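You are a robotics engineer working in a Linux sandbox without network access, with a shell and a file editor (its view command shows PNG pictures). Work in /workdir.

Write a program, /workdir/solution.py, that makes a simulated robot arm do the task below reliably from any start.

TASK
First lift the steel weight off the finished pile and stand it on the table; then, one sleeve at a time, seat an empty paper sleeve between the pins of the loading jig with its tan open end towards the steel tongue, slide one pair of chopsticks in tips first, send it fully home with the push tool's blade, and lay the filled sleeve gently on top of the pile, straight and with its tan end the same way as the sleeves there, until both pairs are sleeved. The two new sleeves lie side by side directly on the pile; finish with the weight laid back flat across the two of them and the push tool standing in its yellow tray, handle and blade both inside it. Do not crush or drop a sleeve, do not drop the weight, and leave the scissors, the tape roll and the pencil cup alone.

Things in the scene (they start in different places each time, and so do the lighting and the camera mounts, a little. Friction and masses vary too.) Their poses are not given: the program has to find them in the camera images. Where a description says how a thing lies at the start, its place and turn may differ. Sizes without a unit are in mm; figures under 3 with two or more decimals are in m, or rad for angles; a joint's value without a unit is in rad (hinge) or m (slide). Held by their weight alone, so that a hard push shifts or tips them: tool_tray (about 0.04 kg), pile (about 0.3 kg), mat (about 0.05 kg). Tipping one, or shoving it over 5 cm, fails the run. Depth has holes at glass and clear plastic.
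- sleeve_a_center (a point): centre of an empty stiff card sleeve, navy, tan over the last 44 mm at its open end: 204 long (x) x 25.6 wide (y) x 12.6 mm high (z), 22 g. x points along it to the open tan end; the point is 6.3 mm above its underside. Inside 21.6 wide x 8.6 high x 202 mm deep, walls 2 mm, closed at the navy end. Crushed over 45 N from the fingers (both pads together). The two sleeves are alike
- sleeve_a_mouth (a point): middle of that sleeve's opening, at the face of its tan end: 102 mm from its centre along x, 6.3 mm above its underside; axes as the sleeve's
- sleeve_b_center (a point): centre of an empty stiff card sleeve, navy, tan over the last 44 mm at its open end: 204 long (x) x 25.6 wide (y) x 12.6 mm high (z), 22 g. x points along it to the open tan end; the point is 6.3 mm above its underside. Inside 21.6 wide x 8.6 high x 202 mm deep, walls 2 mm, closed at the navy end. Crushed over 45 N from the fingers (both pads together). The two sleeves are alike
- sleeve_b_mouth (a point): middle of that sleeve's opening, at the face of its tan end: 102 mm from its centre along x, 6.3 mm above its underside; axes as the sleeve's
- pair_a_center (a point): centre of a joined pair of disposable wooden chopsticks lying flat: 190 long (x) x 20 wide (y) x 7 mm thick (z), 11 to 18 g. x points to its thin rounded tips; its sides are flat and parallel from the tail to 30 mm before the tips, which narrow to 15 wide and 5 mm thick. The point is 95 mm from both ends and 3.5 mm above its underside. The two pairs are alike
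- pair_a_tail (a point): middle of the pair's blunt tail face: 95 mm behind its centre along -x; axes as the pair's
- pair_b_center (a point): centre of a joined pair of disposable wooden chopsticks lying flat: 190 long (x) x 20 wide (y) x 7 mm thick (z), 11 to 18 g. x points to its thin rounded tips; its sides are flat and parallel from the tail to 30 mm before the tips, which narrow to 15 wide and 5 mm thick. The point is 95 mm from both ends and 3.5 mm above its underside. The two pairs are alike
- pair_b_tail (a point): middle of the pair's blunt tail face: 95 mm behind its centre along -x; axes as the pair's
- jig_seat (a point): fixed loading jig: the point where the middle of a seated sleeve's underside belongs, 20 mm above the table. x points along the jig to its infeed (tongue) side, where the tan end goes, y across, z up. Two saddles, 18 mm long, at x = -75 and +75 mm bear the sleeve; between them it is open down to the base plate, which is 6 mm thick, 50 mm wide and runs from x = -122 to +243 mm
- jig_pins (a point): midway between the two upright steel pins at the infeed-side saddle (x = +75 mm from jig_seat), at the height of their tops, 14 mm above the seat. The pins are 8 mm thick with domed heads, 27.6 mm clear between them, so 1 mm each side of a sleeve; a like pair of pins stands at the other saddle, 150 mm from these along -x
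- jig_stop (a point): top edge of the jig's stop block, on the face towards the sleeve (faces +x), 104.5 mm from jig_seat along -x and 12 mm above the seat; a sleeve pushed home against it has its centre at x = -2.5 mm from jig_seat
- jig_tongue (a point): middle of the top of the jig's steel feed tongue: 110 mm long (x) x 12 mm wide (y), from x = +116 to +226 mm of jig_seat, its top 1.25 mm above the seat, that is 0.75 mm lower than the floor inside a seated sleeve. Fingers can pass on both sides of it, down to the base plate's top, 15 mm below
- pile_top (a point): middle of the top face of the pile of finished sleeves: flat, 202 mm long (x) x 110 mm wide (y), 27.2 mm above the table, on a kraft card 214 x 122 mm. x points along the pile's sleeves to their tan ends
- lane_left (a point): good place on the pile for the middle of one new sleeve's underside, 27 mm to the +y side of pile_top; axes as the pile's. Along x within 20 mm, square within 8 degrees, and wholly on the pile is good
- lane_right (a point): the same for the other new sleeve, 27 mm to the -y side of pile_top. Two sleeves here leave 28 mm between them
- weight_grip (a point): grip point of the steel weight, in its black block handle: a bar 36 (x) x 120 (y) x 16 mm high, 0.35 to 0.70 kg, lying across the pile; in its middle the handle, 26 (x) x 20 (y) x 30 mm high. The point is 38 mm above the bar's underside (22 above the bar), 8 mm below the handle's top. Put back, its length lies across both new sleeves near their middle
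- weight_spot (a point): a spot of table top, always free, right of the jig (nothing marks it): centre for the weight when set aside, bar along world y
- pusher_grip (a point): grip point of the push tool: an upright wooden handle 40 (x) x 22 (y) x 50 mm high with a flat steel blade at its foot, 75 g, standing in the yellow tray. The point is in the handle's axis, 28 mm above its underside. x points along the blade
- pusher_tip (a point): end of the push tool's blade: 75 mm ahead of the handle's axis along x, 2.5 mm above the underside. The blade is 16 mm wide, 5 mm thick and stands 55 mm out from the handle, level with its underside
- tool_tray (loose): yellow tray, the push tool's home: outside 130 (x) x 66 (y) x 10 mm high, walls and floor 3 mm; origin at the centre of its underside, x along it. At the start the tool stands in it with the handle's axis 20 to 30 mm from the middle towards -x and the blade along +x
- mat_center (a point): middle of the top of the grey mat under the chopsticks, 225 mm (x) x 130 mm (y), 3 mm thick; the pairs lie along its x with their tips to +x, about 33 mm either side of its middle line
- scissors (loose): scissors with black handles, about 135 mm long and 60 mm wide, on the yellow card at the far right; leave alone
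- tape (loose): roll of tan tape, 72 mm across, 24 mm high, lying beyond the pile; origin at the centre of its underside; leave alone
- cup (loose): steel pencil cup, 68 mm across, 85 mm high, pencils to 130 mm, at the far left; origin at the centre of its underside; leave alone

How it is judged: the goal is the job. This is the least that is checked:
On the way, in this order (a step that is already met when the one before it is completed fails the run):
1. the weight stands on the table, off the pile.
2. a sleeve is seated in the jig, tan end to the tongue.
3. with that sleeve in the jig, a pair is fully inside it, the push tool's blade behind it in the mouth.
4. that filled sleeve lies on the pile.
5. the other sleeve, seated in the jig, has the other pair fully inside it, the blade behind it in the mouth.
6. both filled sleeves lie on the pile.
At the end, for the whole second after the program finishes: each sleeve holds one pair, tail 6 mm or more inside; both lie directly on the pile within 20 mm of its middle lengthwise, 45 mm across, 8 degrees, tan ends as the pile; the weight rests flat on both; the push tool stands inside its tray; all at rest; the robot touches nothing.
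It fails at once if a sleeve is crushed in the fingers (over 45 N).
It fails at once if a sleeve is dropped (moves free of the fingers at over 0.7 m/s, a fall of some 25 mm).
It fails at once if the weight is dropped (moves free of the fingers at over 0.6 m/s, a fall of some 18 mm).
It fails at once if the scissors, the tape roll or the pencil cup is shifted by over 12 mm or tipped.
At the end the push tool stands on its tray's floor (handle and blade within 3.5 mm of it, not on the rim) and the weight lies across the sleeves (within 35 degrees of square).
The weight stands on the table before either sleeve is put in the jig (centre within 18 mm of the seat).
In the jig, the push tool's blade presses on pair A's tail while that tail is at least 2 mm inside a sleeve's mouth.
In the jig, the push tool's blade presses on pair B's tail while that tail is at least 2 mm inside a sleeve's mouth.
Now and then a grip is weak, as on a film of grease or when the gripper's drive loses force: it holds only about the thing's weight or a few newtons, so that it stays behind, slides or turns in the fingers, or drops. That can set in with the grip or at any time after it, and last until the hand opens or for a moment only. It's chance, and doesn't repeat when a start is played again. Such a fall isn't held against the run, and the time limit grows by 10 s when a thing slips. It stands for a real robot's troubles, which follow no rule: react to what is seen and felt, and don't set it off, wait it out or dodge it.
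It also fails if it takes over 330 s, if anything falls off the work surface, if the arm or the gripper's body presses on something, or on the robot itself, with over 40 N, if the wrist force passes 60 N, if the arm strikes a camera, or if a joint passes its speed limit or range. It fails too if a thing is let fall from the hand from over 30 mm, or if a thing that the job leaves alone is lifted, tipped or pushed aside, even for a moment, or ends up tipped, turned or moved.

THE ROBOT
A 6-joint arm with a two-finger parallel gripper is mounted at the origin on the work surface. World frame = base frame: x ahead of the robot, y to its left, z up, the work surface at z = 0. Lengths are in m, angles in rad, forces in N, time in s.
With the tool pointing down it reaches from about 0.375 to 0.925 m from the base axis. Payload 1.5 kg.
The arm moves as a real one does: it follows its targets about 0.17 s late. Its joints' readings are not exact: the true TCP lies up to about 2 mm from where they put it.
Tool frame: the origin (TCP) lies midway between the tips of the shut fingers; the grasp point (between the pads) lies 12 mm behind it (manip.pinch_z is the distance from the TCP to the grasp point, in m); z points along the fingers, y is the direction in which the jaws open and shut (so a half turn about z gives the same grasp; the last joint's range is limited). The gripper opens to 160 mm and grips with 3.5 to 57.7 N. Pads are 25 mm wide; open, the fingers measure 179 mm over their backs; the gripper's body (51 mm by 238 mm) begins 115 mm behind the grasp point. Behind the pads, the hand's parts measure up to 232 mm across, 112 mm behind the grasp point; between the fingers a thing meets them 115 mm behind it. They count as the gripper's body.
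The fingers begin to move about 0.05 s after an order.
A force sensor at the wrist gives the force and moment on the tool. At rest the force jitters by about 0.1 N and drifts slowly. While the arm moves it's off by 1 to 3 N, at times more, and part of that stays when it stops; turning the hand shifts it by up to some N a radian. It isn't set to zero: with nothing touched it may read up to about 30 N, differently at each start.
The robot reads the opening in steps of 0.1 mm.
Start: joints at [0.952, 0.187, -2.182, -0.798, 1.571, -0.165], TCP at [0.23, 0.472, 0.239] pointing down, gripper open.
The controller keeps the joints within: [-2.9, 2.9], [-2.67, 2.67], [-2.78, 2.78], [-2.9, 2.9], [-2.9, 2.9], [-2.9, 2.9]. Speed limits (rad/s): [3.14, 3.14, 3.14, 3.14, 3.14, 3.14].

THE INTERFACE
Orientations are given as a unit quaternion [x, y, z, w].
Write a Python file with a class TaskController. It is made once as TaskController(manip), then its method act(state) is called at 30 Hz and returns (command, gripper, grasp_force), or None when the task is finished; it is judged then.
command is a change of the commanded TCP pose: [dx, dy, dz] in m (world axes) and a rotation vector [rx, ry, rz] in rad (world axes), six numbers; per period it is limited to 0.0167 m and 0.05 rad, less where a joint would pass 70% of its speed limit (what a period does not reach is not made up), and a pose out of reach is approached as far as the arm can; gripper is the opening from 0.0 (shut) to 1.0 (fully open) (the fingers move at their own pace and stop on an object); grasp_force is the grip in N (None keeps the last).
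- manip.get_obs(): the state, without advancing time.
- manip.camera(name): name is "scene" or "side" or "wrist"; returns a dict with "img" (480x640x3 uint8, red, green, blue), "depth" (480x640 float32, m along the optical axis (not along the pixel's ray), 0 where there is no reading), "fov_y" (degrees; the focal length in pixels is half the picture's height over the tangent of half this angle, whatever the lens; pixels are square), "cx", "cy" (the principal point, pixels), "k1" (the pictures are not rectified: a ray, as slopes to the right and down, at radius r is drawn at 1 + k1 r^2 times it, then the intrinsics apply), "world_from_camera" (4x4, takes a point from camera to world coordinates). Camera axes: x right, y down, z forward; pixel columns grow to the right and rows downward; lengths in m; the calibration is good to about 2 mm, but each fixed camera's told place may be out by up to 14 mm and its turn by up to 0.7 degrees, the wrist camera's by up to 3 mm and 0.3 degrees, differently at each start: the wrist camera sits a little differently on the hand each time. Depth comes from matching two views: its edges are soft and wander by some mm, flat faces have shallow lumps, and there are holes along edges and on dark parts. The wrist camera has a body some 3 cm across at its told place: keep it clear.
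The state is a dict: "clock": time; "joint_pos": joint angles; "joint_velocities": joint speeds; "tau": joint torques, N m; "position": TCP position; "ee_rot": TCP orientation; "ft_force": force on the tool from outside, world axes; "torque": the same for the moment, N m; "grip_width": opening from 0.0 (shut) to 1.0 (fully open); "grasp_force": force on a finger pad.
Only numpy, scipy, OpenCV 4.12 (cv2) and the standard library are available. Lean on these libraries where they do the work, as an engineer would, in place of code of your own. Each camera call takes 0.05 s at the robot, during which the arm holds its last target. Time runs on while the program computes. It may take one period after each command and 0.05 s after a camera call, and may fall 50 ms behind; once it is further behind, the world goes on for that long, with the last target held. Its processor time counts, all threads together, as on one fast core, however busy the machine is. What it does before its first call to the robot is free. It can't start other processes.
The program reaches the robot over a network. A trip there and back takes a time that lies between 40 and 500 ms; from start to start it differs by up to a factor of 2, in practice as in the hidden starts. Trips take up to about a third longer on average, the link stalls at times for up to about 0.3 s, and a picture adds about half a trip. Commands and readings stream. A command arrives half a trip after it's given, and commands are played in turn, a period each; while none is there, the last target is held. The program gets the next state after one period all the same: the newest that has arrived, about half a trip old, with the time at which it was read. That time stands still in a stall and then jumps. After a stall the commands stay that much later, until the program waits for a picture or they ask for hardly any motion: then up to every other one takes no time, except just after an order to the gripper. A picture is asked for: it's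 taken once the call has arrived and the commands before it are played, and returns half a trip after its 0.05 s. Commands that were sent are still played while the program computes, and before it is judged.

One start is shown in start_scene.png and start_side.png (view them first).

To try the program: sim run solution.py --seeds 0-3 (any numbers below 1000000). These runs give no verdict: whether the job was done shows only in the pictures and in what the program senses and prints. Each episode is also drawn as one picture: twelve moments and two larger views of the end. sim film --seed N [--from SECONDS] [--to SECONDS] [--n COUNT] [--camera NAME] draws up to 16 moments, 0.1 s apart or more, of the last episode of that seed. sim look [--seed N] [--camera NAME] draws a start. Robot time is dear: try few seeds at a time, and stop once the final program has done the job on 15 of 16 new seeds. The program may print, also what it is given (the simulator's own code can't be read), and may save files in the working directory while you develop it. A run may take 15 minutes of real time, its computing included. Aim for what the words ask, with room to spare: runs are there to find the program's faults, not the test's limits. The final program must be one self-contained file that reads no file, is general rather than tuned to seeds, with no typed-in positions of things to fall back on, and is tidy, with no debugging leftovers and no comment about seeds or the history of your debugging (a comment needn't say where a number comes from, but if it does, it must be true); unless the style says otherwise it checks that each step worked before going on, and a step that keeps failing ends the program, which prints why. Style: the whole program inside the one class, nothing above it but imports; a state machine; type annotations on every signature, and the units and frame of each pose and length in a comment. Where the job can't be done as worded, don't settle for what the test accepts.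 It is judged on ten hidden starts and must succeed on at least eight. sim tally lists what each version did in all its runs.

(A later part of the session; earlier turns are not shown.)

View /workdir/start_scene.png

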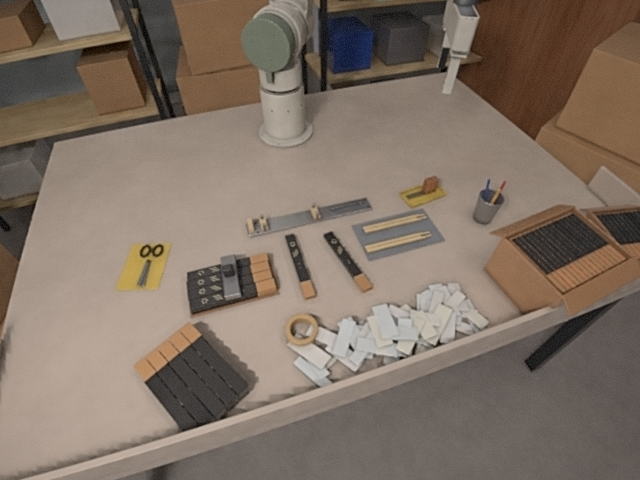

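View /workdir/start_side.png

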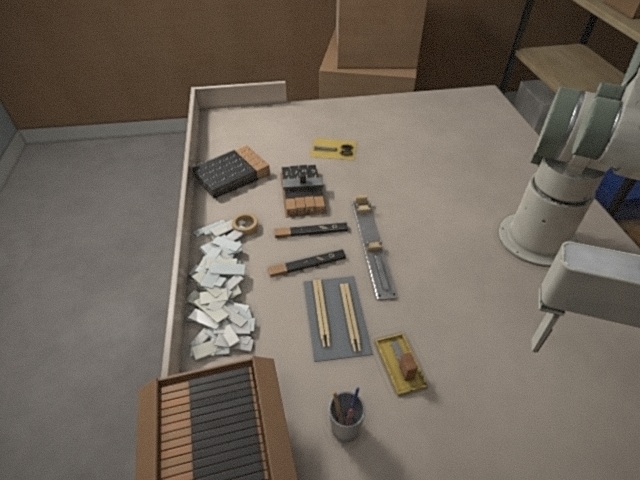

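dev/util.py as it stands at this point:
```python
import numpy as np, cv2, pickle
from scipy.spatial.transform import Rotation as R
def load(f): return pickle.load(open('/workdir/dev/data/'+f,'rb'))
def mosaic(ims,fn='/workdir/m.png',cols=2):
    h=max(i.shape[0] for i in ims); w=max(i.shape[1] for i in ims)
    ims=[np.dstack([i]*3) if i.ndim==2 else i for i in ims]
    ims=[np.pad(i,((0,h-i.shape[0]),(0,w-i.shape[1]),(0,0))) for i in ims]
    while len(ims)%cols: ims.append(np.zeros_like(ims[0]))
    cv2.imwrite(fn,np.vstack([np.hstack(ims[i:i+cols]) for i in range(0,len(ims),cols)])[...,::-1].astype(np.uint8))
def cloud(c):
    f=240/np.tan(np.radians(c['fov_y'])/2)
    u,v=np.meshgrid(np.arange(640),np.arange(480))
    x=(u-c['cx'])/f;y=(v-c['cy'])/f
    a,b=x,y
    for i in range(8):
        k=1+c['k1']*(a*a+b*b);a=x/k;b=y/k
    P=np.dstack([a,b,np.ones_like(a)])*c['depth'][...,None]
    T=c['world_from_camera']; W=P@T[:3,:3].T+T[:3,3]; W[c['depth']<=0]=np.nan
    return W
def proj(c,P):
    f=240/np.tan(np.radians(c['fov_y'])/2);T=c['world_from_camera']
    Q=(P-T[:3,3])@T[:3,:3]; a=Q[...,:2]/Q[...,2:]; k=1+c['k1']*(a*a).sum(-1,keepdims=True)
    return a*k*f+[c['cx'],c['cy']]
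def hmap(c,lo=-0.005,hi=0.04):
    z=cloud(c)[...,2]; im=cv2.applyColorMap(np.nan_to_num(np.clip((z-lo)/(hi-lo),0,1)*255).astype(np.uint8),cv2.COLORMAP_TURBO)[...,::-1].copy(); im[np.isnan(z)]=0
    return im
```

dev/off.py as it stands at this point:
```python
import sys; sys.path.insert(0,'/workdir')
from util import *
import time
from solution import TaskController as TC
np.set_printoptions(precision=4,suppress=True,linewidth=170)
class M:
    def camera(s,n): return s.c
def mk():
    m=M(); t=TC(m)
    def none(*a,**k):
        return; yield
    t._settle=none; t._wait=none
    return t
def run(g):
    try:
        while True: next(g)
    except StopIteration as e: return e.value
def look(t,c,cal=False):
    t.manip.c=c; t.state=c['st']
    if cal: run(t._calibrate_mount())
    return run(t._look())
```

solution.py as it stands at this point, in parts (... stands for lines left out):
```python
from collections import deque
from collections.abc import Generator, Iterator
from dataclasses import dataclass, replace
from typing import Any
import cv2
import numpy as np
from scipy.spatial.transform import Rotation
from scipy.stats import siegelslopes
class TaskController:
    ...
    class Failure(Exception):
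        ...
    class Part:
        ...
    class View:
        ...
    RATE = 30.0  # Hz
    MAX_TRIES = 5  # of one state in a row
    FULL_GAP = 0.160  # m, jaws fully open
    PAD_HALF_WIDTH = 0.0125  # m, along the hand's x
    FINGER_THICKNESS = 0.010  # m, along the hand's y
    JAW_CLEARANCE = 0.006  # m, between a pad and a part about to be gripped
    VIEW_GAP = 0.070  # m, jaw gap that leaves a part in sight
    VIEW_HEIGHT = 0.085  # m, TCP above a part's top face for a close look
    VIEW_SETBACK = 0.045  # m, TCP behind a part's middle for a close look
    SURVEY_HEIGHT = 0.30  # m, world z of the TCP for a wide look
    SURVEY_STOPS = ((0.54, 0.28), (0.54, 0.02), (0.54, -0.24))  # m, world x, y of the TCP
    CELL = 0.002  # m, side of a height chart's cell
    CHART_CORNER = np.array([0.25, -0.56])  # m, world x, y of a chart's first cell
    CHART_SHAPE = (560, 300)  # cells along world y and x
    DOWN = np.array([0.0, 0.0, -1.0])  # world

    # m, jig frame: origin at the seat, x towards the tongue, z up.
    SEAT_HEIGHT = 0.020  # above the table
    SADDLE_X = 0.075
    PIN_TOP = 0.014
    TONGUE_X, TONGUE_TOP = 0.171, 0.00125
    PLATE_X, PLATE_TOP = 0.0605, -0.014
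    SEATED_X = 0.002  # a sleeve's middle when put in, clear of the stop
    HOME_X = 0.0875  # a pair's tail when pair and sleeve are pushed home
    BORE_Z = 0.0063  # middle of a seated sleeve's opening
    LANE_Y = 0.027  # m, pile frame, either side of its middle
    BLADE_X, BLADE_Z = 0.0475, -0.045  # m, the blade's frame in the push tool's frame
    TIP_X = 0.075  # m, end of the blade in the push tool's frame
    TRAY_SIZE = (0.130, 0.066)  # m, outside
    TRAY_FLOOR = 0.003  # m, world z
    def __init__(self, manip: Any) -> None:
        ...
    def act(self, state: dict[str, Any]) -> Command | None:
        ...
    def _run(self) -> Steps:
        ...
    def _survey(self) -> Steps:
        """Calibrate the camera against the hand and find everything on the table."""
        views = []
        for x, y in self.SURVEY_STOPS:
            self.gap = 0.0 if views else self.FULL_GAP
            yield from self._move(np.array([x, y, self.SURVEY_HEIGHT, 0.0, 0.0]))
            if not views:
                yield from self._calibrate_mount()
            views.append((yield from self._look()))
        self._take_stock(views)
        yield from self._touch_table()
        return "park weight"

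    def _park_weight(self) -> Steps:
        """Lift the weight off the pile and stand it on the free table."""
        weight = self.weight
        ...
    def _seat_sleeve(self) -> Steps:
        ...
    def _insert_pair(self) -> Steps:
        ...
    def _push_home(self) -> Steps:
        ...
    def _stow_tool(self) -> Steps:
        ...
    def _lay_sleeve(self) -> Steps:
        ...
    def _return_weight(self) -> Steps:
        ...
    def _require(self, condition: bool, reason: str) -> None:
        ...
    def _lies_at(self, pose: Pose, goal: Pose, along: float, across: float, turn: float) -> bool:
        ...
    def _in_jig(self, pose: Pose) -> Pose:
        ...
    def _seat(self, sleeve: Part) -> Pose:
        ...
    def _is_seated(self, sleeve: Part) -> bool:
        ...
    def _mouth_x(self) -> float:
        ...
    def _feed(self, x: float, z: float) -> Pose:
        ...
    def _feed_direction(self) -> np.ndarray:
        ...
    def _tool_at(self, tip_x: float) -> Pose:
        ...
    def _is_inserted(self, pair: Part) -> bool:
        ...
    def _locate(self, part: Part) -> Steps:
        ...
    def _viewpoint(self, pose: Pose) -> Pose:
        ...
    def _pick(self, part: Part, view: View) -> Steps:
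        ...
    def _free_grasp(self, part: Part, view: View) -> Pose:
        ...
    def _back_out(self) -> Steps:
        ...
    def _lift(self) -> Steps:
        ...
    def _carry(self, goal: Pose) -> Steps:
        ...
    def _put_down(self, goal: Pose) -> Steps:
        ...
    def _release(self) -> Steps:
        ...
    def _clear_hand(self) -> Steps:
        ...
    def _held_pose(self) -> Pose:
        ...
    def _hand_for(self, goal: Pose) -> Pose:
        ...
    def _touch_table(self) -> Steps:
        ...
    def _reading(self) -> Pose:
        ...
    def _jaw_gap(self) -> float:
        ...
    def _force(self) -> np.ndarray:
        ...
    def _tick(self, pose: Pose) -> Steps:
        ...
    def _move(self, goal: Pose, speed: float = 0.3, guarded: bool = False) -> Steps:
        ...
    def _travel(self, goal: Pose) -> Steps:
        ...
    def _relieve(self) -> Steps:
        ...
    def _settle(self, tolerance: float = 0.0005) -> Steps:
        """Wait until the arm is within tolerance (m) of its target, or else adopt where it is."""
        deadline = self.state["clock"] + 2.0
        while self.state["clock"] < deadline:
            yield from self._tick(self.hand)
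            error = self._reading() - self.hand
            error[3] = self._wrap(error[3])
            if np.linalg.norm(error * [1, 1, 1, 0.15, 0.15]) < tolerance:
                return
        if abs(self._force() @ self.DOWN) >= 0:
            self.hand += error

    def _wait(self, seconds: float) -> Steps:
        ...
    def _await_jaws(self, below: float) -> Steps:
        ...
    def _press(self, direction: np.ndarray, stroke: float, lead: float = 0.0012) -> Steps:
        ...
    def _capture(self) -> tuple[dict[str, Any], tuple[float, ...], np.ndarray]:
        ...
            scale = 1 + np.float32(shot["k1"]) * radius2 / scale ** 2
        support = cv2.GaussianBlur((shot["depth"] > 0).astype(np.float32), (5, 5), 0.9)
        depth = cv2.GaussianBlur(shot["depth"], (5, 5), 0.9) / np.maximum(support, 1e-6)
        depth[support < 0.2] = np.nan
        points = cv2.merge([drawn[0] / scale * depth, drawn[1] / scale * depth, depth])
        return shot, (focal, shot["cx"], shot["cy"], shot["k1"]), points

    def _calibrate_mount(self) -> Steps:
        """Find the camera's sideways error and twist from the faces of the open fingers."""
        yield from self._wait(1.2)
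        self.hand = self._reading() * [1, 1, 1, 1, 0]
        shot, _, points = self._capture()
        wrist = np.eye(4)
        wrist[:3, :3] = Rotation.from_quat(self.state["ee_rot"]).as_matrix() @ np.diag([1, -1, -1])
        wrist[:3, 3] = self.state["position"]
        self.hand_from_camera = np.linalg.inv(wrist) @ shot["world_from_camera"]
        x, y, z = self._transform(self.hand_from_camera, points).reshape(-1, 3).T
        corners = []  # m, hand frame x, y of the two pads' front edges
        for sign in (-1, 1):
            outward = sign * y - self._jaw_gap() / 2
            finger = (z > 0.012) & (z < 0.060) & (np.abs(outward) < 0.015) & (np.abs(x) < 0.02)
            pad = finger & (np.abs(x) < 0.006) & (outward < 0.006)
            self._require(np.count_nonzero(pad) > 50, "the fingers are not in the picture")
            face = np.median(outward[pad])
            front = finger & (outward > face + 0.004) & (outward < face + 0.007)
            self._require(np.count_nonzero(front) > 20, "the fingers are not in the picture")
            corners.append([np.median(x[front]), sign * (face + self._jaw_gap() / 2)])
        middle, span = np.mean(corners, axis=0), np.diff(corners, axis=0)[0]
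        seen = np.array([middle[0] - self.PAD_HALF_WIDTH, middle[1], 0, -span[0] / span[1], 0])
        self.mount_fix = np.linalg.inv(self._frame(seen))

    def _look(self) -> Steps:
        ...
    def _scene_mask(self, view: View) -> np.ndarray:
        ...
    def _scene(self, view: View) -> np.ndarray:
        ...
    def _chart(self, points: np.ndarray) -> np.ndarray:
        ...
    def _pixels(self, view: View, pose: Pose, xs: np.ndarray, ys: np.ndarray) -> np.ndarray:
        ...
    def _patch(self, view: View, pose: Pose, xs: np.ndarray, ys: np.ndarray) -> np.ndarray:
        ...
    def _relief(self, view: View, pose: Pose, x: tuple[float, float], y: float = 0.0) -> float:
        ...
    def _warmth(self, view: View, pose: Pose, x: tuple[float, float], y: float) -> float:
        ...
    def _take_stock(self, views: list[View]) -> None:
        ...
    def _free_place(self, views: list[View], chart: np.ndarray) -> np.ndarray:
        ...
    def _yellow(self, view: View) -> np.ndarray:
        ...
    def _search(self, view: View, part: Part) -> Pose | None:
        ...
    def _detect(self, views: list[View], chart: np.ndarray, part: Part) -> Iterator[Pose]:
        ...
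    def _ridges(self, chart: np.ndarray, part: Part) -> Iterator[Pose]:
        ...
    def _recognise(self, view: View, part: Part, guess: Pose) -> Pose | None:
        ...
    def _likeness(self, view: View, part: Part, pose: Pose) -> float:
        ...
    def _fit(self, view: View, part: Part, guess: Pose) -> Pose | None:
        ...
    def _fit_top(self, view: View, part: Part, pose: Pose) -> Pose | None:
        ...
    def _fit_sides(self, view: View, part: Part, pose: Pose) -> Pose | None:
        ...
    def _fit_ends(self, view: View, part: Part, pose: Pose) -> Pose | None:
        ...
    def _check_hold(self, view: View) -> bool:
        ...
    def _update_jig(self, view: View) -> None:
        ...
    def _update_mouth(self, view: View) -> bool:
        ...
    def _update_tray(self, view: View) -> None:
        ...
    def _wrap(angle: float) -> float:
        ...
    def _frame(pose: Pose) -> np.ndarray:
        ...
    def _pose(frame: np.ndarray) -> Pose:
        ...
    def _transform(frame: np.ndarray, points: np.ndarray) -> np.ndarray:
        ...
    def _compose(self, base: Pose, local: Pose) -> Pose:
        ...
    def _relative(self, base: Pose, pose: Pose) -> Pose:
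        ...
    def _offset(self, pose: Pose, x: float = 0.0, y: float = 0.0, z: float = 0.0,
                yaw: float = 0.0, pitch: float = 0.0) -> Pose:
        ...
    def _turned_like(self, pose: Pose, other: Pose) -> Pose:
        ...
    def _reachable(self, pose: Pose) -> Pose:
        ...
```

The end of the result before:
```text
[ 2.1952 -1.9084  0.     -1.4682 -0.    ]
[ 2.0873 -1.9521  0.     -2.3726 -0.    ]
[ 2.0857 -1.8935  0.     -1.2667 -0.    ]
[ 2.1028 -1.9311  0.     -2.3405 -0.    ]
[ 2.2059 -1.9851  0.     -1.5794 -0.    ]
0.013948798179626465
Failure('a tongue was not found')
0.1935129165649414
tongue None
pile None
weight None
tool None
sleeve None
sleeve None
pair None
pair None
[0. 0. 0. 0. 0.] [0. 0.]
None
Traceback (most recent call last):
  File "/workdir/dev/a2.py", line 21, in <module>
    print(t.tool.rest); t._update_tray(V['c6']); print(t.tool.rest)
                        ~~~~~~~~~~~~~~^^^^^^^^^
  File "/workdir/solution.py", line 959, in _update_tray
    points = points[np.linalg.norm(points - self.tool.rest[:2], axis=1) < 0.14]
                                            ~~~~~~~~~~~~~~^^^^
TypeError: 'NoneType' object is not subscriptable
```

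```bash
cd /workdir/dev; wc -l ../solution.py; cat > a3.py <<'E'
from off import *
D=load('p1_0.pkl'); t=mk(); look(t,D['s1'],True)
V={k:look(t,D[k]) for k in ['s1','s2','g0']}; views=list(V.values())
chart=np.fmin.reduce([t._chart(t._scene(v)) for v in views])
im=cv2.applyColorMap(np.nan_to_num(np.clip((chart+.005)/.06,0,1)*255).astype(np.uint8),cv2.COLORMAP_TURBO)[...,::-1].copy(); im[np.isnan(chart)]=0
mosaic([cv2.resize(im.transpose(1,0,2),None,fx=2,fy=2)],cols=1)
for p in [t.tongue,t.pile,t.weight,t.tool,t.sleeves[0],t.pairs[0]]:
    print(p.kind)
    for g in t._ridges(chart,p):
        v=min(views,key=lambda v: np.linalg.norm(v.camera[:2,3]-g[:2]))
        q=g;s=''
        for f in (t._fit_top,t._fit_sides,t._fit_ends)*2:
            q=f(v,p,q)
            if q is None: s=f.__name__;break
        print('  ',g,q,s, None if q is None else (t._likeness(v,p,q),t._likeness(v,p,t._offset(q,yaw=np.pi))))
E
python3 a3.py
```

View /workdir/m.png

```text
1012 ../solution.py
tongue
   [ 0.4331  0.149   0.0194 -1.5184  0.    ] [ 0.4349  0.1494  0.0201 -1.5051 -0.0057]  (np.float64(-1.8316920399665833), np.float64(-48.355762243270874))
   [0.4337 0.1246 0.0197 1.4661 0.    ] None _fit_top None
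pile
   [ 0.608  -0.25    0.0203 -1.5708  0.    ] None _fit_top None
weight
   [ 0.614  -0.2526  0.0423 -0.0524  0.    ] [ 0.6126 -0.2508  0.0433 -0.019  -0.0041]  (nan, nan)
   [ 0.5833 -0.2486  0.0427  0.1047  0.    ] [ 0.6124 -0.2508  0.0433 -0.0191 -0.0042]  (nan, nan)
tool
   [0.4907 0.4069 0.0523 1.2566 0.    ] None _fit_sides None
   [ 0.612  -0.248   0.0714 -1.5708  0.    ] None _fit_top None
sleeve
   [ 0.648 -0.066  0.012  0.     0.   ] [ 0.646  -0.0657  0.0125 -0.0145 -0.0002]  (2.2343608736991882, -0.09744798143704733)
   [ 0.6281  0.0056  0.0121 -0.1047  0.    ] [ 0.6281  0.0058  0.0126 -0.0801  0.0019]  (2.335022985935211, -0.1762641966342926)
   [ 0.6126 -0.0652  0.0118 -0.1047  0.    ] [ 0.6459 -0.0657  0.0125 -0.0146 -0.0002]  (2.2381537904342017, -0.10029459993044536)
pair
   [ 0.65   -0.066   0.0122  0.      0.    ] None _fit_ends None
   [ 0.6321  0.0052  0.0122 -0.1047  0.    ] None _fit_ends None
   [ 0.62    0.252   0.0082 -1.5708  0.    ] [ 0.6191  0.2607  0.0099 -1.5443 -0.0031]  (0.17426225046316782, 4.081950212518374)
   [ 0.5544  0.2561  0.0076 -1.4661  0.    ] [ 0.5532  0.2613  0.0097 -1.4868 -0.0001]  (0.18056200739617148, 3.876778607567151)
   [0.621  0.2277 0.008  1.5184 0.    ] [0.6191 0.261  0.0098 1.5967 0.0034]  (4.027973860502243, 0.1800316385924816)
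```

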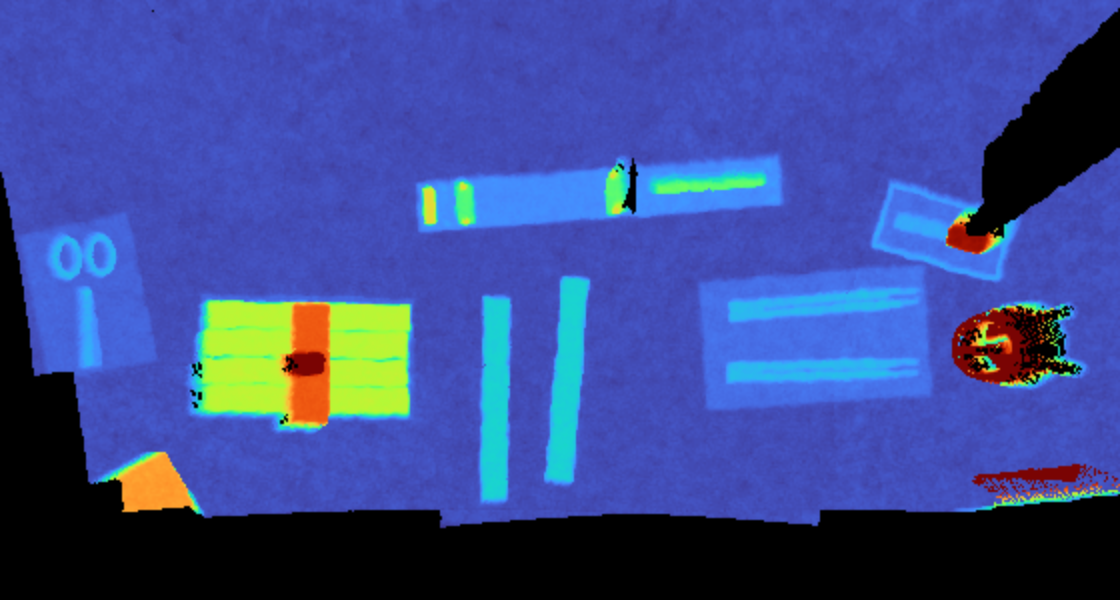

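```bash
cd /workdir; python3 - <<'E'
s=open('solution.py').read()
s=s.replace('''        views = []
        for x, y in self.SURVEY_STOPS:
            self.gap = 0.0 if views else self.FULL_GAP
            yield from self._move(np.array([x, y, self.SURVEY_HEIGHT, 0.0, 0.0]))
            if not views:
                yield from self._calibrate_mount()
            views.append((yield from self._look()))
''','''        self._calibrate_mount()
        self.gap, views = 0.0, []
        for x, y in self.SURVEY_STOPS:
            yield from self._move(np.array([x, y, self.SURVEY_HEIGHT, 0.0, 0.0]))
            if not views:  # the arm sags until it first moves: only now does it show its target
                yield from self._wait(1.3)
                self.hand = self._reading() * [1, 1, 1, 1, 0]
            views.append((yield from self._look()))
''')
s=s.replace('''    def _calibrate_mount(self) -> Steps:''','''    def _calibrate_mount(self) -> None:''')
s=s.replace('''        yield from self._wait(1.2)
        self.hand = self._reading() * [1, 1, 1, 1, 0]
        shot, _, points''','''        shot, _, points''')
s=s.replace('''        if abs(self._force() @ self.DOWN) >= 0:
            self.hand += error
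''','''        self.hand += error
''')
s=s.replace("((0.54, 0.28), (0.54, 0.02), (0.54, -0.24))","((0.53, 0.30), (0.53, 0.02), (0.53, -0.26))").replace("SURVEY_HEIGHT = 0.30","SURVEY_HEIGHT = 0.33")
open('solution.py','w').write(s)
s=open('dev/off.py').read().replace("run(t._calibrate_mount())","t._calibrate_mount()");open('dev/off.py','w').write(s)
E
cat > dev/mk.py <<'E'
# builds dev/wrapped.py = solution + logging subclass.  usage: mk.py TAG [STOP_STATE] [FAULTS]
import sys
tag=sys.argv[1]; stop=sys.argv[2] if len(sys.argv)>2 else ''; faults=sys.argv[3] if len(sys.argv)>3 else '[]'
src=open('/workdir/solution.py').read()
src+='''
import pickle, os, traceback, sys
Base=TaskController
class Tap:
    def __init__(s,m,o): s.m=m; s.o=o
    def camera(s,n):
        c=s.m.camera(n); o=s.o
        if o.dir is None:
            o.dir='/workdir/dev/data/%s_%%d'%%int(c['cx']*1000); os.makedirs(o.dir,exist_ok=True); print('DIR',o.dir)
        ctx={k:getattr(o,k) for k in ('hand','hold','jig','cycle','table_z','mount_fix','mount_fix_z','hand_from_camera')}
        ctx['held']=None if o.held is None else o.held.kind
        ctx['poses']=[p.pose for p in o.sleeves+o.pairs+[o.weight,o.tool,o.pile]]
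        with open(o.dir+'/%%03d.pkl'%%o.n,'wb') as f: pickle.dump(dict(c,st=o.state,ctx=ctx),f)
        o.n+=1
        return c
def f(v): return np.array2string(np.asarray(v)*1000,precision=1,suppress_small=True,max_line_width=200)
class TaskController(Base):
    def __init__(s,m):
        s.dir=None; s.n=0; s.log=[]; s.grips=0; s.was=None; s.t0=0; s.drop=0; s.faults=dict(%s)
        Base.__init__(s,Tap(m,s))
    def say(s,*a): print('   %%.1f #%%d'%%(s.state['clock'],s.n-1),*a)
    def act(s,st):
        try: r=Base.act(s,st)
        except Exception: traceback.print_exc(file=sys.stdout); r=None
        s.log.append(np.r_[st['clock'],s.hand,s._reading(),st['ft_force'],st['grip_width']*.16,st['grasp_force'],s.gap])
        if s.held is not None and s.was is None: s.grips+=1; s.t0=st['clock']
        s.was=s.held
        if r is not None and s.held is not None and s.grips in s.faults and st['clock']-s.t0>s.faults[s.grips]:
            del s.faults[s.grips]; s.drop=8; s.dg=(s.held.grip+0.012)/0.16; s.say('INJECT drop')
        if r is not None and s.drop: s.drop-=1; r=(r[0],s.dg,r[2])
        if r is None or len(s.log)%%600==0: np.save(s.dir+'/log.npy',np.array(s.log))
        return r
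    def _take_stock(s,v):
        Base._take_stock(s,v); s.say('mount',f(s._pose(s.mount_fix)),'jig',f(s.jig),'park',f(s.parking))
        if %r=='survey': raise KeyError
    def _touch_table(s):
        yield from Base._touch_table(s); s.say('z fix',f(s.mount_fix_z))
    def _locate(s,p):
        old=p.pose; v=yield from Base._locate(s,p); s.say('locate',p.kind,f(p.pose),'d',f(s._relative(old,p.pose))); return v
    def _check_hold(s,v):
        old=s.hold.copy(); r=Base._check_hold(s,v); lat=''
        p=s.held; face,ins=(s.blade,np.array([s.BLADE_X,0,s.BLADE_Z,0,0])) if p is s.tool else (p,np.zeros(5))
        q=s._compose(s._compose(v.hand,s.hold),ins); q2=s._fit_sides(v,face,q)
        if q2 is not None: lat=f(s._relative(q,q2)[[1,3]])
        s.say('hold',p.kind,r,'d',f(s.hold-old),'lat',lat); return r
    def _update_jig(s,v):
        old=s.jig.copy(); Base._update_jig(s,v); s.say('jig d',f(s._relative(old,s.jig)))
    def _press(s,d,stroke,lead=0.0012):
        h=s.hand.copy(); k=len(s.log); t=s.state['clock']; r=yield from Base._press(s,d,stroke,lead)
        F=np.array(s.log[k:])[:,11:14]; F=F-F[min(8,len(F)-1)]
        s.say('press',r,'of',f(stroke),'went',f((s.hand-h)[:3]@d),'in %%.1fs'%%(s.state['clock']-t),'Fmax',np.abs(F).max(0).round(1)); return r
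'''%(tag,faults,stop)
open('/workdir/dev/wrapped.py','w').write(src)
E
python3 dev/mk.py sv survey; time sim run dev/wrapped.py --seeds 2-7 | grep -v '^ *File\|\^\^\|~~'
```

```text
seed 2: ran (29.42 s, 1.32 s of it while the program computed)
  peaks (forces smoothed over 0.04 s; joint_speed as a share of its limit): {'wrist_N': 2.46, 'joint_speed': 0.18}
  printed:
    DIR /workdir/dev/data/sv_316355
    6.9 s: 'survey' failed: a tool was not found
    8.3 s: 'survey' failed: the fingers are not in the picture
    17.3 s: 'survey' failed: a tongue was not found
    18.2 s: 'survey' failed: the fingers are not in the picture
    27.4 s: 'survey' failed: a tool was not found
    giving up: 'survey' failed 5 times in a row
seed 3: ran (29.39 s, 1.22 s of it while the program computed)
  peaks (forces smoothed over 0.04 s; joint_speed as a share of its limit): {'wrist_N': 2.47, 'joint_speed': 0.18}
  printed:
    DIR /workdir/dev/data/sv_316355
    7.0 s: 'survey' failed: a pile was not found
    8.1 s: 'survey' failed: the fingers are not in the picture
    17.2 s: 'survey' failed: a tool was not found
    18.6 s: 'survey' failed: the fingers are not in the picture
    27.6 s: 'survey' failed: a pile was not found
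    giving up: 'survey' failed 5 times in a row
seed 4: ran (19.87 s, 1.61 s of it while the program computed)
  peaks (forces smoothed over 0.04 s; joint_speed as a share of its limit): {'wrist_N': 3.02, 'joint_speed': 0.18}
  printed:
    DIR /workdir/dev/data/sv_316355
    7.1 s: 'survey' failed: a tool was not found
    8.6 s: 'survey' failed: the fingers are not in the picture
       17.6 #8 mount [ -0.7   0.9   0.  -14.7  -0. ] jig [ 444.   -82.    20.  1503.9   -0. ] park [ 698. -282.]
    Traceback (most recent call last):
    KeyError
seed 5: ran (29.67 s, 1.73 s of it while the program computed)
  peaks (forces smoothed over 0.04 s; joint_speed as a share of its limit): {'wrist_N': 2.82, 'joint_speed': 0.18}
  printed:
    DIR /workdir/dev/data/sv_316355
    7.0 s: 'survey' failed: a tool was not found
    8.4 s: 'survey' failed: the fingers are not in the picture
    17.4 s: 'survey' failed: a tool was not found
    18.7 s: 'survey' failed: the fingers are not in the picture
    27.7 s: 'survey' failed: a tool was not found
    giving up: 'survey' failed 5 times in a row
seed 6: ran (29.68 s, 1.3 s of it while the program computed)
  peaks (forces smoothed over 0.04 s; joint_speed as a share of its limit): {'wrist_N': 2.47, 'joint_speed': 0.18}
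  printed:
    DIR /workdir/dev/data/sv_316355
    7.1 s: 'survey' failed: a tool was not found
    8.5 s: 'survey' failed: the fingers are not in the picture
    17.6 s: 'survey' failed: a tongue was not found
    18.6 s: 'survey' failed: the fingers are not in the picture
    27.6 s: 'survey' failed: a tool was not found
    giving up: 'survey' failed 5 times in a row
seed 7: ran (29.05 s, 1.13 s of it while the program computed)
  peaks (forces smoothed over 0.04 s; joint_speed as a share of its limit): {'wrist_N': 2.79, 'joint_speed': 0.18}
  printed:
    DIR /workdir/dev/data/sv_316355
    6.9 s: 'survey' failed: a pile was not found
    8.0 s: 'survey' failed: the fingers are not in the picture
    17.0 s: 'survey' failed: a pile was not found
    18.1 s: 'survey' failed: the fingers are not in the picture
    27.1 s: 'survey' failed: a tool was not found
    giving up: 'survey' failed 5 times in a row
seed 2 drawn, picture: /workdir/pics/film_8_2.png
seed 3 drawn, picture: /workdir/pics/film_8_3.png
seed 4 drawn, picture: /workdir/pics/film_8_4.png
seed 5 drawn, picture: /workdir/pics/film_8_5.png
seed 6 drawn, picture: /workdir/pics/film_8_6.png
seed 7 drawn, picture: /workdir/pics/film_8_7.png
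6 run

real	0m58.231s
user	0m0.035s
sys	0m0.002s
```

```bash
cd /workdir/dev; sed -i "s/int(c\['cx'\]\*1000)/int(abs(o.state['ft_force'][0]*1e7)%%99991)/" mk.py; grep -n "o.dir='" mk.py; python3 -c "
from util import *
C=[load('sv_316355/%03d.pkl'%i) for i in (1,2,3)]
mosaic([c['img'] for c in C]+[hmap(c,-.005,.06) for c in C],cols=3)"
```

View /workdir/m.png

```text
13:            o.dir='/workdir/dev/data/%s_%%d'%%int(abs(o.state['ft_force'][0]*1e7)%%99991); os.makedirs(o.dir,exist_ok=True); print('DIR',o.dir)
```

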